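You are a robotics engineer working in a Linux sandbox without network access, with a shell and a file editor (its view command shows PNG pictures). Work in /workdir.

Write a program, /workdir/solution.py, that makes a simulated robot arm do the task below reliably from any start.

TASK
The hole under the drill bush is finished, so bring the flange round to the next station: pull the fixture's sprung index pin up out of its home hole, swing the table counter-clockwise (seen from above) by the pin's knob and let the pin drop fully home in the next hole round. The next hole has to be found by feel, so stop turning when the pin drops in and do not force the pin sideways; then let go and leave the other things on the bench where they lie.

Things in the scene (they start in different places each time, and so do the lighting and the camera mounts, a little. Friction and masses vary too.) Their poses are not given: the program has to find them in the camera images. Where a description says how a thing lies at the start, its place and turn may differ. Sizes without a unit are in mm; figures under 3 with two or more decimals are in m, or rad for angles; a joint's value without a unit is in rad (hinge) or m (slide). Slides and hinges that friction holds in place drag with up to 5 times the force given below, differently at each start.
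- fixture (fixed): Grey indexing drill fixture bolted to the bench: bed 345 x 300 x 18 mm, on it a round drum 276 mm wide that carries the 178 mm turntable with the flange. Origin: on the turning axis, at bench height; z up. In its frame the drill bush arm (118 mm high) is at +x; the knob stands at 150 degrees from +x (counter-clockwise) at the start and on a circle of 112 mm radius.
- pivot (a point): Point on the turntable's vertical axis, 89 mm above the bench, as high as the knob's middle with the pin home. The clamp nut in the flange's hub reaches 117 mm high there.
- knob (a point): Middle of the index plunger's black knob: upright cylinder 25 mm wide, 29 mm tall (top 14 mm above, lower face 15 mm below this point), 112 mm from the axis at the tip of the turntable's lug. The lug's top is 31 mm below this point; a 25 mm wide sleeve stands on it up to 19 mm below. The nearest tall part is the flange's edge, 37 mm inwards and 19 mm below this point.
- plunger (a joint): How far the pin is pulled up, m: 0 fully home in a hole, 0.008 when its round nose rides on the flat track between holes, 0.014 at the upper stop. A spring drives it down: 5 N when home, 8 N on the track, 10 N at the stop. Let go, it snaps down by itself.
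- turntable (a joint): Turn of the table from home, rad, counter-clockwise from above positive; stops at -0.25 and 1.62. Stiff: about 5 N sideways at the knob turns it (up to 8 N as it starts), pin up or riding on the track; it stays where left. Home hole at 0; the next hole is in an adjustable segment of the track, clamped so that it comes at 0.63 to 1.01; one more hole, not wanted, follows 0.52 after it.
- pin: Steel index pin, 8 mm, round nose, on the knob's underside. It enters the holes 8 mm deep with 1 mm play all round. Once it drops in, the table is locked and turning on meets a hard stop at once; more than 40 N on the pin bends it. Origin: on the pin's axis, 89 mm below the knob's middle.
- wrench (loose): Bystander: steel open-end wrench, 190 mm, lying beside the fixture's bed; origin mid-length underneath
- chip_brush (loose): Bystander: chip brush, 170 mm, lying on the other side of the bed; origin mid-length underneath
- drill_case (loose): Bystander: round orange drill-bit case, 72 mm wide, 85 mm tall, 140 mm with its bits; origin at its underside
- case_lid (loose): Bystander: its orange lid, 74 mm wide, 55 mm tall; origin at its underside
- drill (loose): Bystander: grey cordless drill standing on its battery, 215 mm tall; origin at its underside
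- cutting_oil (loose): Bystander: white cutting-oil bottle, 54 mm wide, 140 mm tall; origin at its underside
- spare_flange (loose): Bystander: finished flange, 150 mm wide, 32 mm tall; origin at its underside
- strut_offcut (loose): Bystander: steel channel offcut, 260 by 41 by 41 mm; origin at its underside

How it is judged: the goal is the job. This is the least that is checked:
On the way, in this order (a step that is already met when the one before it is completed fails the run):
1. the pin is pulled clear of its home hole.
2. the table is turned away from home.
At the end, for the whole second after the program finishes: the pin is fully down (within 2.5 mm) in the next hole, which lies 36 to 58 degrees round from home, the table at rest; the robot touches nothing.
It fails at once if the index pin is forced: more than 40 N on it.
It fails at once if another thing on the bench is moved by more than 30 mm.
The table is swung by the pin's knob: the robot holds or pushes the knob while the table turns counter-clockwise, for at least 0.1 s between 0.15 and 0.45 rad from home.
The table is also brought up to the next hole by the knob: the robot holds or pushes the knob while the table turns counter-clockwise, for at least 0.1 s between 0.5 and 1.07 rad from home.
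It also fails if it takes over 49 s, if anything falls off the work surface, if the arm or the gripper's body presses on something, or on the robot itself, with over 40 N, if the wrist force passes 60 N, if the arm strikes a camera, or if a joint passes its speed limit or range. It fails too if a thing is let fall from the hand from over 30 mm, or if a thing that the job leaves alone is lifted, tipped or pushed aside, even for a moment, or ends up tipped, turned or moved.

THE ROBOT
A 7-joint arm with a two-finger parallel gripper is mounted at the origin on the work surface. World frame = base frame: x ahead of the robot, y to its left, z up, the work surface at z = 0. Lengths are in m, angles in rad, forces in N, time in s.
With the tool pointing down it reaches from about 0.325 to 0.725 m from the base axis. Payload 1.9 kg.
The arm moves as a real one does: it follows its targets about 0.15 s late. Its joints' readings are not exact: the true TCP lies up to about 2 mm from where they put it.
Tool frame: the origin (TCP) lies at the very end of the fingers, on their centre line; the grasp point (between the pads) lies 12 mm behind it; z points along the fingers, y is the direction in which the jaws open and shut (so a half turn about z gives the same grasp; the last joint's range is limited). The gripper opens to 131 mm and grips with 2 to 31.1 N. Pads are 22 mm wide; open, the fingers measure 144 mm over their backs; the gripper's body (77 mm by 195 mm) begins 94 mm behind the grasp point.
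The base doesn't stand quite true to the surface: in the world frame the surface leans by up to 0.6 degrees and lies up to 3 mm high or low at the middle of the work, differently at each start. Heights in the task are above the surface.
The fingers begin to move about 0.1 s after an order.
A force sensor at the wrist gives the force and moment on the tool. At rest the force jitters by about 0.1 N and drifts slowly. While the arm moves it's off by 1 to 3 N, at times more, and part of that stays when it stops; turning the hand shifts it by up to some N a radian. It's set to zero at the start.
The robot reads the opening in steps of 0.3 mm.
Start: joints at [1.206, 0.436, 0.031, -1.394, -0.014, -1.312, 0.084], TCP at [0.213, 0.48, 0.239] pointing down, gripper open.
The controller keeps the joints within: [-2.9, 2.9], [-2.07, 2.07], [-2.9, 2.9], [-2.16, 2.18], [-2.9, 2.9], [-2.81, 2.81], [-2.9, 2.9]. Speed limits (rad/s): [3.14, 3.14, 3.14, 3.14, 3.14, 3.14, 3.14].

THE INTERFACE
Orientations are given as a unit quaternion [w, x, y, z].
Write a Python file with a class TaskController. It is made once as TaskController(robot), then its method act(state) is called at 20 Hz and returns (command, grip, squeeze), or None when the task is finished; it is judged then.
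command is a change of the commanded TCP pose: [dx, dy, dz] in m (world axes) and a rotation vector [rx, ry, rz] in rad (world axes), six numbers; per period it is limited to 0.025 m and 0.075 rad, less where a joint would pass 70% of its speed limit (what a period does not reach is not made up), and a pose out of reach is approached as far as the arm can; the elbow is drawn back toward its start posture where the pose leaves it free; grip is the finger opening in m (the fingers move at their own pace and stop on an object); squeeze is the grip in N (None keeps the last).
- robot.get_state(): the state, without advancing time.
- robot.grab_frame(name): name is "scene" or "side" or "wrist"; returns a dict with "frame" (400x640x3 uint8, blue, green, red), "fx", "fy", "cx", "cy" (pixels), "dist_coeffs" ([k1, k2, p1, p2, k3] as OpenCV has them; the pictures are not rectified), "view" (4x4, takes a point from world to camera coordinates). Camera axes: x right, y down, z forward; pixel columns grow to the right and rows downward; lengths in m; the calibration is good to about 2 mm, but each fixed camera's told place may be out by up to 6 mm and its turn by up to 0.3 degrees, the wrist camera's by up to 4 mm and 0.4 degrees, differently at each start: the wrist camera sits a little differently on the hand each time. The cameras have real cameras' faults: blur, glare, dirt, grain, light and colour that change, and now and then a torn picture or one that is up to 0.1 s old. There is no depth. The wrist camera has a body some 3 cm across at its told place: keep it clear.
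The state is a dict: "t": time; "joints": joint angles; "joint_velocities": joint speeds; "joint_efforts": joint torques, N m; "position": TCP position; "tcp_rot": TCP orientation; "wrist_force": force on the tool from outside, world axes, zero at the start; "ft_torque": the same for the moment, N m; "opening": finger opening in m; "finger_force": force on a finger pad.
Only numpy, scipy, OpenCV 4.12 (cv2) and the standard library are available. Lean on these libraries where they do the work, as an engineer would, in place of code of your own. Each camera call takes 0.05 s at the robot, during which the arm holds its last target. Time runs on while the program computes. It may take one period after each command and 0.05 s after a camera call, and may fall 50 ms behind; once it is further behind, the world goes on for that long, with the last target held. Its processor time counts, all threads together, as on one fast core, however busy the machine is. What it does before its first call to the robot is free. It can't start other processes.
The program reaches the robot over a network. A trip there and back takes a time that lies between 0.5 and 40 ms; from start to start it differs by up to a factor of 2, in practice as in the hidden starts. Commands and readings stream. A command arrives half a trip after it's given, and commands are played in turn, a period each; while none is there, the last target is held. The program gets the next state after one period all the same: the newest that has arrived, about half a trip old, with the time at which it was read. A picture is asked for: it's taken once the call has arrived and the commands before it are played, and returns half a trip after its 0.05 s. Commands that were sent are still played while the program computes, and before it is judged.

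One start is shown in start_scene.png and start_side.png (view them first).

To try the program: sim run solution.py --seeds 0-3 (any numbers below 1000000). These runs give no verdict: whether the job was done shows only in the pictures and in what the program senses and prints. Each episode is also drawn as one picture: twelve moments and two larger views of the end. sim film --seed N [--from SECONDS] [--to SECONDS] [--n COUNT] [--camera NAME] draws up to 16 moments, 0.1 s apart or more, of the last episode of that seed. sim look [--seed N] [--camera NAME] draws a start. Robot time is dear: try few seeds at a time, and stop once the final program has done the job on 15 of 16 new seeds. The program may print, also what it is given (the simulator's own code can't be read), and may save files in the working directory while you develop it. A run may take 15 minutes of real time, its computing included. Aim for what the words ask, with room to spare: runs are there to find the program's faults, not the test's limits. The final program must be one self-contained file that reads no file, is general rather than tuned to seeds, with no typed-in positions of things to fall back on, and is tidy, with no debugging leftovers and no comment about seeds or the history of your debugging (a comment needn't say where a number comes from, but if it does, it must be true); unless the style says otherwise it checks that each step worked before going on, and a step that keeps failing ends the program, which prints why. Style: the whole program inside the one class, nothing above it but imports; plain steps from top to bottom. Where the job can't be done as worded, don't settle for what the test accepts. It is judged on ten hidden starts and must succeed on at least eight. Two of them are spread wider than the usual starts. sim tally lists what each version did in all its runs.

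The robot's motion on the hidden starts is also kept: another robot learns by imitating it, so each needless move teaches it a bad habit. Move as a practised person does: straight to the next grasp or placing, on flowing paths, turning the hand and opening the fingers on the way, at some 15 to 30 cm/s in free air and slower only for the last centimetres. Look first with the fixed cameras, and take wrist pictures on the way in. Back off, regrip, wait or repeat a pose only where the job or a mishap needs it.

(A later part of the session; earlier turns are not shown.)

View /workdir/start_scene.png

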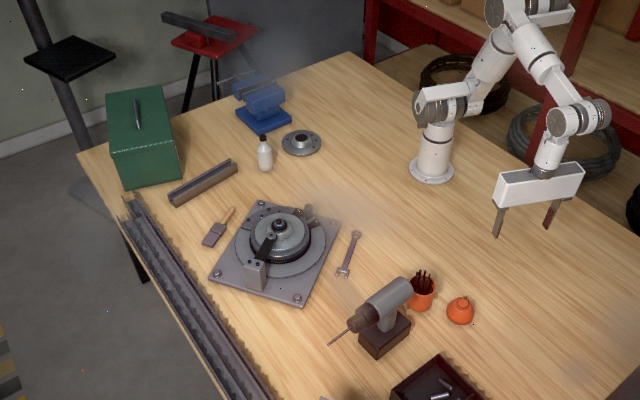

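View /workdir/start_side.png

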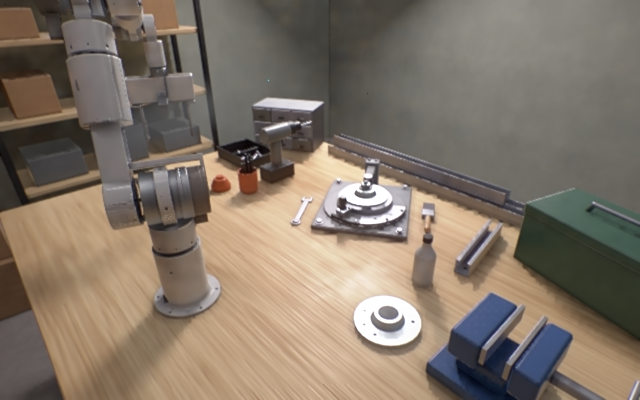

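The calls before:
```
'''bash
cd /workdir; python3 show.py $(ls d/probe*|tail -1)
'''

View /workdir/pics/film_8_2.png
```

```text
d/probe_1799214895437.pkl
4.12 app   m [ 0.1 -0.1 82.8] c-m [-0.1  0.1 -4.4] F [-0.1  0.8  0.3] o55.1 f0
4.17 app   m [ 0.0 -0.1 81.5] c-m [-0.0  0.1 -3.3] F [0.3 1.2 0.0] o55.1 f0
4.22 app   m [-0.0 -0.1 80.5] c-m [ 0.0  0.1 -2.3] F [0.3 0.5 0.1] o55.1 f0
4.27 app   m [-0.1 -0.1 79.6] c-m [ 0.1  0.1 -1.4] F [0.2 0.3 0.3] o55.1 f0
4.32 app   m [-0.0  0.1 78.6] c-m [ 0.0 -0.1 -0.5] F [0.3 0.5 0.2] o55.1 f0
4.37 app   m [ 0.0  0.3 78.0] c-m [-0.0 -0.3  0.1] F [0.1 0.7 0.0] o55.1 f0
4.42 app   m [ 0.0  0.3 77.9] c-m [-0.0 -0.3  0.2] F [0.0 0.4 0.3] o55.1 f0
4.47 app   m [-0.0  0.1 78.1] c-m [ 0.0 -0.1  0.1] F [0.3 0.5 0.2] o55.1 f0
4.52 close m [-0.0 -0.0 78.2] c-m [ 0.0  0.0 -0.0] F [0.1 0.5 0.3] o55.1 f0
4.57 close m [-0.0 -0.1 78.3] c-m [ 0.0  0.1 -0.1] F [0.2 0.4 0.2] o55.1 f0
4.62 close m [-0.0 -0.1 78.4] c-m [ 0.0  0.1 -0.2] F [0.1 0.4 0.3] o55.1 f0
4.67 close m [-0.0 -0.1 78.4] c-m [ 0.0  0.1 -0.2] F [0.2 0.4 0.3] o50.3 f0
4.72 close m [-0.0 -0.1 78.4] c-m [ 0.0  0.1 -0.3] F [0.1 0.4 0.3] o41.9 f0
4.77 close m [-0.0 -0.1 78.5] c-m [ 0.0  0.1 -0.3] F [0.3 0.5 0.3] o31.8 f0
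4.82 close m [-0.0 -2.0 78.6] c-m [ 0.0  1.9 -0.4] F [-0.4 -1.9 -4.2] o24.8 f8
4.87 close m [-0.0 -1.9 78.5] c-m [ 0.0  1.8 -0.3] F [-0.4 -2.2 -0.9] o24.8 f8
4.92 close m [-0.0 -1.9 78.5] c-m [ 0.0  1.8 -0.3] F [-0.3 -2.4 -2.2] o24.8 f8
4.97 close m [-0.0 -1.9 78.5] c-m [ 0.0  1.7 -0.3] F [-0.6 -2.8 -2.4] o24.8 f8
5.02 close m [-0.0 -1.9 78.5] c-m [ 0.0  1.7 -0.3] F [-0.3 -3.0 -2.8] o24.8 f8
5.07 close m [-0.0 -1.9 78.5] c-m [ 0.0  1.6 -0.3] F [-0.6 -3.1 -2.9] o24.8 f8
5.12 close m [-0.0 -1.9 78.5] c-m [ 0.0  1.5 -0.3] F [-0.8 -3.5 -3.1] o24.8 f8
5.17 close m [-0.0 -1.9 78.5] c-m [ 0.0  1.5 -0.3] F [-0.7 -3.8 -3.5] o24.8 f8
5.22 close m [-0.0 -1.9 78.5] c-m [ 0.0  1.4 -0.3] F [-0.7 -3.9 -3.7] o24.8 f8
5.27 close m [-0.0 -1.9 78.5] c-m [ 0.0  1.3 -0.3] F [-0.8 -4.5 -3.8] o24.8 f8
5.32 close m [-0.0 -1.9 78.5] c-m [ 0.0  1.2 -0.3] F [-0.7 -4.8 -4.0] o24.8 f8
5.37 close m [-0.0 -1.9 78.5] c-m [ 0.0  1.2 -0.3] F [-0.7 -4.6 -4.1] o24.8 f8
5.42 close m [-0.0 -1.9 78.5] c-m [ 0.0  1.1 -0.3] F [-0.7 -4.4 -4.0] o24.8 f8
5.47 close m [-0.0 -1.9 78.5] c-m [ 0.0  1.0 -0.3] F [-0.7 -4.6 -3.8] o24.8 f8
5.52 close m [-0.0 -1.9 78.5] c-m [ 0.0  0.9 -0.3] F [-0.8 -4.4 -3.7] o24.8 f8
5.57 close m [-0.0 -1.9 78.5] c-m [ 0.0  0.8 -0.3] F [-0.8 -4.5 -3.8] o24.4 f30
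5.62 close m [-0.0 -1.9 78.5] c-m [ 0.0  0.8 -0.3] F [-0.8 -4.4 -3.8] o24.4 f30
5.67 close m [-0.0 -1.9 78.5] c-m [ 0.0  0.7 -0.3] F [-0.9 -4.3 -3.9] o24.4 f30
5.72 close m [-0.0 -1.9 78.5] c-m [ 0.0  0.6 -0.3] F [-0.8 -4.2 -3.8] o24.4 f30
5.77 close m [-0.0 -1.9 78.5] c-m [ 0.0  0.6 -0.3] F [-0.9 -4.2 -3.6] o24.4 f30
5.82 close m [-0.0 -1.9 78.5] c-m [ 0.0  0.5 -0.3] F [-0.7 -4.3 -3.7] o24.4 f30
5.87 close m [-0.0 -1.9 78.5] c-m [ 0.1  0.4 -0.3] F [-0.8 -4.2 -3.7] o24.4 f30
5.92 close m [-0.0 -1.9 78.5] c-m [ 0.1  0.3 -0.3] F [-0.7 -4.2 -3.6] o24.4 f30
5.97 close m [-0.0 -1.9 78.5] c-m [ 0.1  0.3 -0.3] F [-0.8 -4.1 -3.7] o24.4 f30
6.02 down  m [-0.0 -1.9 78.5] c-m [ 0.1  0.3 -0.8] F [-0.7 -4.1 -3.6] o24.4 f30
6.07 down  m [-0.0 -1.9 78.5] c-m [ 0.1  0.3 -1.3] F [-0.7 -4.1 -3.5] o24.4 f30
6.12 down  m [-0.0 -1.9 78.5] c-m [ 0.1  0.3 -1.8] F [-0.7 -3.9 -3.1] o24.4 f30
6.17 down  m [-0.1 -1.9 78.5] c-m [ 0.1  0.3 -1.8] F [-0.5 -3.9 -2.0] o24.4 f30
6.22 down  m [-0.1 -1.9 78.5] c-m [ 0.1  0.3 -1.8] F [-0.4 -3.5 -0.3] o24.4 f30
6.27 down  m [-0.1 -1.9 78.5] c-m [ 0.1  0.3 -1.8] F [-0.1 -3.2  1.3] o24.4 f30
6.32 down  m [-0.1 -1.9 78.5] c-m [ 0.1  0.3 -1.8] F [ 0.0 -2.6  2.2] o24.4 f30
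6.37 down  m [-0.1 -1.9 78.4] c-m [ 0.1  0.3 -1.8] F [ 0.3 -2.5  3.3] o24.4 f30
6.42 down  m [-0.1 -1.9 78.4] c-m [ 0.1  0.3 -1.8] F [ 0.3 -2.3  4.1] o24.4 f30
6.47 down  m [-0.1 -1.9 78.4] c-m [ 0.1  0.3 -1.7] F [ 0.5 -2.0  5.1] o24.4 f30
6.52 down  m [-0.1 -1.9 78.4] c-m [ 0.1  0.3 -1.7] F [ 0.7 -1.5  6.0] o24.4 f30
6.57 lift  m [-0.1 -1.9 78.4] c-m [ 0.1  0.3 -0.8] F [ 0.8 -1.6  6.3] o24.4 f30
6.62 lift  m [-0.1 -1.9 78.4] c-m [0.1 0.3 0.2] F [ 0.6 -1.6  6.3] o24.4 f30
6.67 lift  m [-0.1 -1.9 78.4] c-m [0.1 0.3 1.2] F [ 0.5 -1.7  5.3] o24.4 f30
6.72 lift  m [-0.1 -1.9 78.4] c-m [0.1 0.3 2.1] F [ 0.3 -2.2  3.4] o24.4 f30
6.77 lift  m [-0.1 -1.9 78.5] c-m [0.1 0.3 3.0] F [-0.1 -3.0  0.7] o24.4 f30
6.82 lift  m [-0.1 -1.9 78.5] c-m [0.1 0.3 4.0] F [-0.6 -3.9 -2.2] o24.4 f30
6.87 lift  m [-0.1 -1.8 78.5] c-m [0.1 0.3 4.9] F [-1.4 -4.9 -5.7] o24.4 f30
6.92 lift  m [-0.0 -1.8 78.9] c-m [0.1 0.2 5.5] F [-1.5 -5.5 -6.2] o24.4 f30
6.97 lift  m [-0.1 -1.8 79.7] c-m [0.1 0.2 5.6] F [-1.5 -5.6 -6.7] o24.4 f30
7.02 lift  m [-0.1 -1.8 80.6] c-m [0.1 0.2 5.7] F [-1.6 -6.1 -6.8] o24.4 f30
7.07 lift  m [-0.1 -1.8 81.4] c-m [0.1 0.2 5.9] F [-1.6 -6.0 -7.3] o24.4 f30
7.12 lift  m [-0.1 -1.8 82.3] c-m [0.1 0.2 6.0] F [-1.7 -6.4 -7.6] o24.4 f30
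7.17 lift  m [-0.1 -1.8 83.2] c-m [0.1 0.2 6.0] F [-1.7 -6.4 -8.0] o24.4 f30
7.22 lift  m [-0.1 -1.8 84.0] c-m [0.1 0.2 6.1] F [-1.6 -6.4 -8.2] o24.4 f30
7.27 lift  m [-0.1 -1.8 84.9] c-m [0.1 0.2 5.3] F [-2.0 -6.3 -8.3] o24.4 f30
7.32 lift  m [-0.1 -1.8 85.8] c-m [0.1 0.2 4.4] F [-1.9 -5.9 -9.0] o24.4 f30
7.37 lift  m [-0.1 -1.8 86.6] c-m [0.1 0.2 3.6] F [-1.7 -6.3 -9.0] o24.4 f30
7.42 lift  m [-0.1 -1.8 87.1] c-m [0.1 0.2 3.1] F [-1.9 -6.6 -9.3] o24.4 f30
7.47 lift  m [-0.1 -1.8 87.3] c-m [0.1 0.2 2.9] F [-1.8 -6.4 -9.2] o24.4 f30
7.52 lift  m [-0.1 -1.8 87.4] c-m [0.1 0.2 2.8] F [-1.7 -6.3 -9.4] o24.4 f30
7.57 lift  m [-0.1 -1.8 87.5] c-m [0.1 0.2 2.7] F [-1.7 -6.1 -9.3] o24.4 f30
7.62 lift  m [-0.1 -1.8 87.6] c-m [0.1 0.2 2.6] F [-1.8 -5.9 -9.3] o24.4 f30
7.67 rad   m [-0.1 -1.8 87.6] c-m [0.6 0.2 2.6] F [-1.6 -5.9 -9.3] o24.4 f30
7.72 rad   m [-0.1 -1.8 87.6] c-m [1.1 0.2 2.6] F [-1.6 -6.0 -9.5] o24.4 f30
7.77 rad   m [-0.1 -1.8 87.6] c-m [1.1 0.2 2.5] F [-1.8 -6.0 -9.5] o24.4 f30
7.82 rad   m [-0.1 -1.8 87.7] c-m [1.1 0.2 2.5] F [-2.1 -6.2 -9.3] o24.4 f30
7.87 rad   m [-0.1 -1.8 87.8] c-m [1.1 0.2 2.4] F [-2.2 -6.0 -9.4] o24.4 f30
7.92 rad   m [-0.1 -1.8 87.8] c-m [1.1 0.2 2.3] F [-2.5 -6.1 -9.4] o24.4 f30
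7.97 rad   m [-0.1 -1.8 87.9] c-m [1.1 0.2 2.3] F [-2.6 -6.4 -9.4] o24.4 f30
8.02 rad   m [-0.1 -1.8 87.9] c-m [1.1 0.2 2.3] F [-2.6 -6.2 -9.4] o24.4 f30
8.07 rad   m [-0.1 -1.8 87.9] c-m [1.1 0.2 2.3] F [-2.5 -6.3 -9.5] o24.4 f30
8.12 rad   m [-0.1 -1.8 87.9] c-m [1.1 0.2 2.3] F [-2.4 -6.3 -9.5] o24.4 f30
8.17 rad   m [-0.1 -1.8 87.9] c-m [0.6 0.2 2.3] F [-2.7 -6.4 -9.5] o24.4 f30
8.22 rad   m [-0.1 -1.8 87.9] c-m [0.1 0.2 2.3] F [-2.6 -6.3 -9.5] o24.4 f30
8.27 rad   m [-0.1 -1.8 87.9] c-m [0.1 0.2 2.3] F [-2.3 -6.3 -9.4] o24.4 f30
8.32 rad   m [-0.1 -1.8 87.9] c-m [0.1 0.2 2.3] F [-2.2 -6.3 -9.5] o24.4 f30
8.37 rad   m [-0.1 -1.8 87.8] c-m [0.1 0.2 2.4] F [-1.8 -6.2 -9.4] o24.4 f30
8.42 swing m [-0.1 -1.8 87.7] c-m [0.1 0.4 2.4] F [-1.9 -6.2 -9.4] o24.4 f30
8.47 swing m [-0.1 -1.8 87.7] c-m [0.1 0.8 2.4] F [-1.8 -6.4 -9.4] o24.4 f30
8.52 swing m [-0.1 -1.8 87.7] c-m [0.0 1.4 2.4] F [-1.9 -6.4 -9.4] o24.4 f30
8.57 swing m [-0.1 -1.8 87.7] c-m [-0.0  2.2  2.4] F [-1.9 -6.6 -9.4] o24.4 f30
8.62 swing m [-0.1 -1.8 87.8] c-m [-0.1  3.2  2.4] F [-1.9 -6.8 -9.6] o24.4 f30
8.67 swing m [-0.1 -1.7 87.9] c-m [-0.1  4.4  2.3] F [-1.8 -7.6 -9.5] o24.4 f30
8.72 swing m [-0.1 -1.3 88.0] c-m [-0.2  5.3  2.2] F [-1.8 -7.7 -9.8] o24.4 f30
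8.77 swing m [-0.1 -0.4 88.0] c-m [-0.2  6.0  2.2] F [-1.8 -7.4 -9.8] o24.4 f30
8.82 swing m [-0.2  0.6 88.0] c-m [-0.3  6.8  2.2] F [-2.1 -7.6 -9.4] o24.4 f30
8.87 swing m [-0.2  1.8 88.0] c-m [-0.3  7.6  2.2] F [-1.8 -7.5 -9.1] o24.4 f30
8.92 swing m [-0.2  3.2 88.0] c-m [-0.4  8.2  2.2] F [-1.8 -7.3 -9.6] o24.4 f30
8.97 swing m [-0.2  4.8 88.0] c-m [-0.4  8.6  2.1] F [-1.9 -7.2 -9.7] o24.4 f30
9.02 swing m [-0.2  6.6 88.1] c-m [-0.5  8.8  2.1] F [-1.8 -6.9 -9.4] o24.4 f30
9.07 swing m [-0.2  8.5 88.1] c-m [-0.6  8.9  2.0] F [-2.3 -7.3 -9.5] o24.4 f30
9.12 swing m [-0.2 10.4 88.2] c-m [-0.6  9.0  2.0] F [-2.1 -7.3 -9.2] o24.4 f30
9.17 swing m [-0.2 12.4 88.2] c-m [-0.7  9.0  1.7] F [-2.6 -7.1 -9.8] o24.4 f30
9.22 swing m [-0.2 14.4 88.2] c-m [-0.7  9.0  1.3] F [ -2.0  -7.4 -10.3] o24.4 f30
9.27 swing m [-0.2 16.4 88.2] c-m [-0.8  9.1  1.0] F [-2.2 -7.1 -9.8] o24.4 f30
9.32 swing m [-0.2 18.4 88.1] c-m [-0.9  9.1  0.8] F [-2.1 -6.8 -9.4] o24.4 f30
9.37 swing m [-0.3 20.4 87.9] c-m [-0.9  9.1  0.8] F [-1.7 -7.0 -9.2] o24.4 f30
9.42 swing m [-0.3 22.4 87.7] c-m [-1.0  9.1  0.7] F [-1.8 -6.5 -9.1] o24.4 f30
9.47 swing m [-0.3 24.4 87.5] c-m [-1.1  9.1  0.7] F [-2.0 -7.0 -9.2] o24.4 f30
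9.52 swing m [-0.3 26.4 87.2] c-m [-1.1  9.1  0.6] F [-2.3 -6.1 -9.3] o24.4 f30
9.57 swing m [-0.3 28.4 87.0] c-m [-1.2  9.1  0.6] F [-2.4 -7.0 -9.1] o24.4 f30
9.62 swing m [-0.2 30.4 86.7] c-m [-1.3  9.1  0.5] F [-2.1 -6.1 -9.2] o24.4 f30
9.67 swing m [-0.2 32.4 86.5] c-m [-1.4  9.1  0.5] F [-1.8 -6.6 -8.7] o24.4 f30
9.72 swing m [-0.2 34.3 86.3] c-m [-1.4  9.2  0.5] F [-2.3 -6.5 -7.7] o24.4 f30
9.77 swing m [-0.2 36.1 86.3] c-m [-1.5  9.5  0.3] F [-1.9 -6.3 -7.8] o24.4 f30
9.82 swing m [-0.2 37.9 86.2] c-m [-1.6  9.7  0.1] F [-1.7 -5.9 -7.4] o24.4 f30
9.87 swing m [-0.2 39.7 86.1] c-m [-1.6  9.9 -0.1] F [-1.1 -6.2 -6.3] o24.4 f30
9.92 swing m [-0.2 41.4 86.1] c-m [-1.7  8.9 -0.3] F [-1.2 -5.9 -5.1] o24.4 f30
9.97 swing m [-0.2 43.2 86.1] c-m [-1.7  7.9 -0.4] F [-1.1 -5.9 -3.8] o24.4 f30
10.02 swing m [-0.2 45.0 86.1] c-m [-1.7  6.8 -0.5] F [-0.1 -6.0 -3.4] o24.4 f30
10.07 swing m [-0.2 46.3 86.1] c-m [-1.8  6.2 -0.6] F [-0.5 -5.8 -2.7] o24.4 f30
10.12 swing m [-0.2 47.4 86.0] c-m [-1.8  5.9 -0.7] F [-0.6 -5.8 -2.8] o24.4 f30
10.17 swing m [-0.2 48.2 86.0] c-m [-1.8  5.9 -0.8] F [-0.2 -6.0 -1.9] o24.4 f30
10.22 swing m [-0.2 48.9 86.0] c-m [-1.9  5.9 -0.9] F [-0.0 -5.8 -1.3] o24.4 f30
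10.27 swing m [-0.2 49.7 86.0] c-m [-1.9  5.9 -0.9] F [-0.1 -5.6 -0.8] o24.4 f30
10.32 swing m [-0.2 50.3 86.0] c-m [-1.9  6.0 -1.0] F [ 0.2 -6.0 -1.0] o24.4 f30
10.37 swing m [-0.2 51.0 86.0] c-m [-1.9  6.1 -1.0] F [ 0.4 -5.8 -0.2] o24.4 f30
10.42 swing m [-0.2 51.7 85.9] c-m [-1.9  6.1 -1.1] F [ 0.8 -5.6  0.4] o24.4 f30
10.47 swing m [-0.2 52.5 85.9] c-m [-1.9  6.2 -1.1] F [ 0.8 -5.6  0.4] o24.4 f30
10.52 swing m [-0.3 53.2 85.9] c-m [-1.9  6.2 -1.1] F [ 0.7 -5.9  0.4] o24.4 f30
10.57 swing m [-0.3 53.7 85.9] c-m [-1.9  6.4 -1.2] F [ 0.7 -6.1  0.3] o24.4 f30
10.62 swing m [-0.3 54.2 85.9] c-m [-1.9  6.7 -1.2] F [ 0.7 -6.4  0.3] o24.4 f30
10.67 swing m [-0.3 54.9 85.9] c-m [-1.9  6.7 -1.2] F [ 0.7 -6.5  0.4] o24.4 f30
10.72 swing m [-0.3 55.5 85.9] c-m [-1.9  6.9 -1.3] F [ 1.0 -6.8  1.0] o24.4 f30
10.77 swing m [-0.3 56.2 85.9] c-m [-1.9  6.9 -1.3] F [ 0.6 -6.3  1.0] o24.4 f30
10.82 swing m [-0.4 56.9 85.9] c-m [-1.9  7.0 -1.3] F [ 0.4 -6.2  1.1] o24.4 f30
10.87 swing m [-0.3 57.6 85.8] c-m [-1.9  7.1 -1.3] F [ 0.7 -6.2  1.2] o24.4 f30
10.92 swing m [-0.4 58.2 85.8] c-m [-1.9  7.2 -1.3] F [ 0.6 -6.2  1.5] o24.4 f30
10.97 swing m [-0.4 58.8 85.9] c-m [-1.9  7.4 -1.3] F [ 1.0 -6.5  1.5] o24.4 f30
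11.02 swing m [-0.4 59.5 85.9] c-m [-1.9  7.4 -1.4] F [ 0.9 -6.3  1.7] o24.4 f30
11.07 swing m [-0.4 60.1 85.8] c-m [-1.9  7.5 -1.4] F [ 0.8 -6.1  1.8] o24.4 f30
11.12 swing m [-0.4 60.7 85.8] c-m [-1.9  7.7 -1.4] F [ 1.1 -6.5  1.6] o24.4 f30
11.17 swing m [-0.4 61.4 85.8] c-m [-1.8  7.8 -1.4] F [ 1.0 -6.6  1.5] o24.4 f30
11.22 swing m [-0.4 62.1 85.8] c-m [-1.9  7.8 -1.4] F [ 0.8 -6.6  1.7] o24.4 f30
11.27 swing m [-0.4 62.8 85.8] c-m [-1.9  7.9 -1.3] F [ 0.5 -6.5  1.2] o24.4 f30
11.32 swing m [-0.4 63.5 85.7] c-m [-1.9  7.9 -1.3] F [ 0.7 -6.5  1.5] o24.4 f30
11.37 swing m [-0.4 64.2 85.7] c-m [-1.9  8.0 -1.3] F [ 0.3 -6.5  1.1] o24.4 f30
11.42 swing m [-0.4 64.9 85.7] c-m [-1.9  8.1 -1.3] F [ 0.2 -7.3  1.0] o24.4 f30
11.47 swing m [-0.4 65.7 85.7] c-m [-1.9  8.1 -1.3] F [ 0.5 -6.7  1.3] o24.4 f30
11.52 swing m [-0.4 66.3 85.7] c-m [-2.0  8.2 -1.4] F [ 0.4 -6.8  1.3] o24.4 f30
11.57 swing m [-0.4 67.0 85.7] c-m [-2.0  8.3 -1.4] F [ 0.6 -6.7  1.5] o24.4 f30
11.62 swing m [-0.4 67.7 85.6] c-m [-2.0  8.3 -1.4] F [ 0.7 -7.0  1.7] o24.4 f30
11.67 swing m [-0.4 68.3 85.6] c-m [-2.0  8.5 -1.4] F [ 0.8 -7.1  1.6] o24.4 f30
11.72 swing m [-0.4 69.0 85.6] c-m [-2.0  8.6 -1.4] F [ 0.7 -7.4  1.9] o24.4 f30
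11.77 swing m [-0.4 69.7 85.6] c-m [-2.0  8.6 -1.4] F [ 0.9 -7.2  2.3] o24.4 f30
11.82 swing m [-0.4 70.5 85.6] c-m [-2.0  8.6 -1.3] F [ 0.7 -6.9  2.6] o24.4 f30
11.87 swing m [-0.4 71.2 85.6] c-m [-2.0  8.6 -1.3] F [ 0.6 -7.1  2.2] o24.4 f30
11.92 swing m [-0.4 71.8 85.6] c-m [-2.1  8.8 -1.3] F [ 1.0 -7.3  2.2] o24.4 f30
11.97 swing m [-0.4 72.4 85.6] c-m [-2.1  8.9 -1.3] F [ 1.0 -7.5  2.2] o24.4 f30
12.02 swing m [-0.4 73.7 85.3] c-m [-2.1  8.4 -1.0] F [ 0.4 -6.2  4.3] o24.4 f30
12.07 swing m [-0.4 74.6 85.2] c-m [-2.1  8.2 -0.9] F [ 0.7 -7.3  1.2] o24.4 f30
12.12 swing m [-0.4 75.0 85.3] c-m [-2.2  8.6 -1.0] F [ 0.4 -7.1  0.7] o24.4 f30
12.17 swing m [-0.4 75.5 85.4] c-m [-2.1  8.9 -1.1] F [ 0.9 -7.7  0.9] o24.4 f30
12.22 swing m [-0.4 76.1 85.5] c-m [-2.2  9.0 -1.3] F [ 0.4 -7.4  1.8] o24.4 f30
12.27 swing m [-0.4 76.9 85.5] c-m [-2.2  8.9 -1.3] F [ 0.6 -7.2  2.4] o24.4 f30
12.32 swing m [-0.4 77.5 85.5] c-m [-2.2  9.1 -1.3] F [ 1.0 -7.3  2.6] o24.4 f30
12.37 swing m [-0.4 78.2 85.5] c-m [-2.2  9.1 -1.3] F [ 1.4 -7.4  2.5] o24.4 f30
12.42 swing m [-0.4 79.0 85.5] c-m [-2.2  9.1 -1.3] F [ 1.3 -7.3  2.8] o24.4 f30
12.47 swing m [-0.4 79.7 85.5] c-m [-2.2  9.1 -1.3] F [ 1.0 -6.8  2.5] o24.4 f30
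12.52 swing m [-0.4 80.3 85.5] c-m [-2.2  9.3 -1.3] F [ 0.8 -7.4  2.3] o24.4 f30
12.57 swing m [-0.4 81.0 85.5] c-m [-2.2  9.4 -1.3] F [ 1.0 -7.7  2.2] o24.4 f30
12.62 swing m [-0.4 81.8 85.5] c-m [-2.3  9.4 -1.2] F [ 0.9 -7.5  2.6] o24.4 f30
12.67 swing m [-0.4 82.5 85.5] c-m [-2.3  9.4 -1.2] F [ 1.1 -7.3  2.8] o24.4 f30
12.72 swing m [-0.4 83.2 85.5] c-m [-2.3  9.5 -1.2] F [ 1.0 -7.7  2.8] o24.4 f30
12.77 swing m [-0.4 83.8 85.5] c-m [-2.3  9.6 -1.2] F [ 1.2 -8.1  2.6] o24.4 f30
12.82 swing m [-0.4 84.6 85.5] c-m [-2.3  9.6 -1.2] F [ 1.5 -8.0  2.7] o24.4 f30
12.87 swing m [-0.3 85.3 85.5] c-m [-2.3  9.6 -1.2] F [ 1.7 -8.1  3.0] o24.4 f30
12.92 swing m [-0.3 86.1 85.5] c-m [-2.3  9.6 -1.1] F [ 1.7 -7.5  2.7] o24.4 f30
12.97 swing m [-0.3 86.8 85.5] c-m [-2.4  9.6 -1.1] F [ 1.1 -7.5  2.8] o24.4 f30
13.02 swing m [-0.3 87.6 85.5] c-m [-2.4  9.7 -1.1] F [ 1.3 -7.8  2.6] o24.4 f30
13.07 swing m [-0.3 88.3 85.5] c-m [-2.4  9.7 -1.1] F [ 1.3 -8.0  2.2] o24.4 f30
13.12 swing m [-0.3 89.1 85.5] c-m [-2.4  9.6 -1.1] F [ 1.3 -7.9  2.6] o24.4 f30
13.17 swing m [-0.3 90.0 85.4] c-m [-2.4  9.5 -1.0] F [ 1.0 -7.5  2.8] o24.4 f30
13.22 swing m [-0.2 91.4 84.9] c-m [-2.5  8.9 -0.5] F [-0.2 -5.9  2.8] o24.4 f30
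13.27 swing m [-0.2 92.7 84.2] c-m [-2.6  8.4  0.1] F [-0.5 -7.5 -2.8] o24.4 f30
13.32 swing m [-0.1 93.9 83.8] c-m [-2.7  7.8  0.3] F [-1.8 -6.0 -7.1] o24.4 f30
13.37 swing m [-0.1 94.8 83.3] c-m [-2.8  7.7  0.5] F [-2.1 -6.0 -8.1] o24.4 f30
13.42 swing m [-0.1 95.4 83.2] c-m [-2.8  7.9  0.4] F [-1.8 -5.9 -7.8] o24.4 f30
13.47 swing m [-0.1 96.1 83.1] c-m [-2.9  7.9  0.2] F [-1.7 -6.0 -7.4] o24.4 f30
13.52 swing m [-0.1 97.0 82.7] c-m [-2.9  7.8  0.4] F [-1.7 -6.0 -7.6] o24.4 f30
13.57 swing m [-0.0 97.7 82.5] c-m [-3.0  7.8  0.3] F [-1.3 -6.1 -7.6] o24.4 f30
13.62 swing m [-0.0 98.5 82.4] c-m [-3.0  7.8  0.2] F [-1.7 -5.8 -7.1] o24.4 f30
13.67 swing m [-0.0 99.2 82.1] c-m [-3.1  7.9  0.3] F [-1.5 -6.2 -6.8] o24.4 f30
13.72 swing m [-0.0 99.3 82.0] c-m [-3.1  8.6  0.2] F [-1.4 -6.9 -6.7] o24.4 f30
13.77 swing m [-0.0 99.4 81.9] c-m [-3.2  9.2  0.0] F [-0.7 -8.0 -6.1] o24.4 f30
13.82 swing m [-0.0 99.4 81.8] c-m [-3.2  9.9 -0.0] F [-0.6 -8.5 -5.0] o24.4 f30
13.87 swing m [-0.1 99.5 81.6] c-m [-3.1 10.6 -0.0] F [-0.5 -9.4 -5.4] o24.4 f30
13.92 swing m [-0.2 99.5 81.4] c-m [-3.1 11.3  0.0] F [ -0.2 -10.4  -5.6] o24.4 f30
13.97 swing m [-0.4 99.6 81.2] c-m [-3.0 12.1 -0.0] F [ -0.2 -11.1  -5.3] o24.4 f30
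14.02 swing m [-0.5 99.6 81.2] c-m [-2.9 12.8 -0.1] F [ -0.4 -11.6  -5.4] o24.4 f30
14.07 swing m [-0.6 99.6 81.1] c-m [-2.8 13.5 -0.3] F [ -0.1 -12.6  -4.7] o24.4 f30
14.12 swing m [-0.6 99.6 81.0] c-m [-2.8 14.3 -0.3] F [  0.4 -13.2  -4.1] o24.4 f30
14.17 swing m [-0.8 99.6 80.9] c-m [-2.7 15.0 -0.4] F [  0.3 -13.9  -3.1] o24.4 f30
14.22 swing m [-0.9 99.7 80.8] c-m [-2.6 15.8 -0.4] F [  0.8 -14.4  -3.3] o24.4 f30
14.27 swing m [-1.0 99.7 80.7] c-m [-2.5 16.5 -0.5] F [  0.9 -15.5  -2.8] o24.4 f30
14.32 swing m [-1.1 99.7 80.6] c-m [-2.5 17.3 -0.5] F [  0.8 -16.4  -2.7] o24.4 f30
14.37 swing m [-1.2 99.7 80.6] c-m [-2.4 18.0 -0.5] F [  1.2 -16.5  -2.6] o24.4 f30
14.42 swing m [-1.3 99.7 80.5] c-m [-2.4 18.8 -0.5] F [  1.2 -17.2  -2.4] o24.4 f30
14.47 swing m [-1.4 99.7 80.4] c-m [-2.3 19.5 -0.6] F [  1.8 -17.7  -2.1] o24.4 f30
14.52 swing m [-1.5 99.7 80.3] c-m [-2.2 20.3 -0.6] F [  1.7 -18.4  -2.1] o24.4 f30
14.57 swing m [-1.6 99.7 80.2] c-m [-2.1 21.0 -0.6] F [  2.0 -19.3  -1.7] o24.4 f30
14.62 swing m [-1.7 99.7 80.1] c-m [-2.1 21.8 -0.6] F [  2.1 -20.0  -1.8] o24.4 f30
14.67 swing m [-1.8 99.7 80.0] c-m [-2.0 22.6 -0.6] F [  1.9 -20.9  -2.1] o24.4 f30
14.72 swing m [-1.9 99.7 79.9] c-m [-2.0 23.3 -0.6] F [  2.1 -21.3  -2.2] o24.4 f30
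14.77 stop  m [-2.0 99.7 79.9] c-m [-1.9 23.3 -0.6] F [  2.7 -21.8  -1.9] o24.4 f30
14.82 stop  m [-2.1 99.7 79.8] c-m [-1.8 23.3 -0.5] F [  3.0 -22.4  -2.0] o24.4 f30
14.87 stop  m [-2.2 99.7 79.8] c-m [-1.7 23.3 -0.5] F [  2.7 -22.9  -1.8] o24.4 f30
14.92 stop  m [-2.2 99.7 79.8] c-m [-1.7 23.3 -0.5] F [  2.9 -22.5  -1.6] o24.4 f30
14.97 stop  m [-2.2 99.7 79.8] c-m [-1.7 23.3 -0.5] F [  2.7 -22.8  -1.5] o24.4 f30
15.02 stop  m [-2.2 99.7 79.8] c-m [-1.7 23.3 -0.5] F [  2.7 -23.3  -1.2] o24.4 f30
15.07 stop  m [-2.3 99.7 79.8] c-m [-1.6 23.3 -0.5] F [  2.6 -23.4  -0.8] o24.4 f30
15.12 stop  m [-2.3 99.7 79.8] c-m [-1.6 23.3 -0.5] F [  2.7 -23.6  -1.0] o24.4 f30
15.17 stop  m [-2.3 99.7 79.8] c-m [-1.6 23.3 -0.5] F [  2.7 -23.6  -1.0] o24.4 f30
15.22 stop  m [-2.3 99.7 79.7] c-m [-1.6 23.3 -0.4] F [  2.5 -23.5  -0.9] o24.4 f30
15.27 stop  m [-2.3 99.7 79.7] c-m [-1.6 23.3 -0.4] F [  2.7 -23.5  -0.9] o24.4 f30
```

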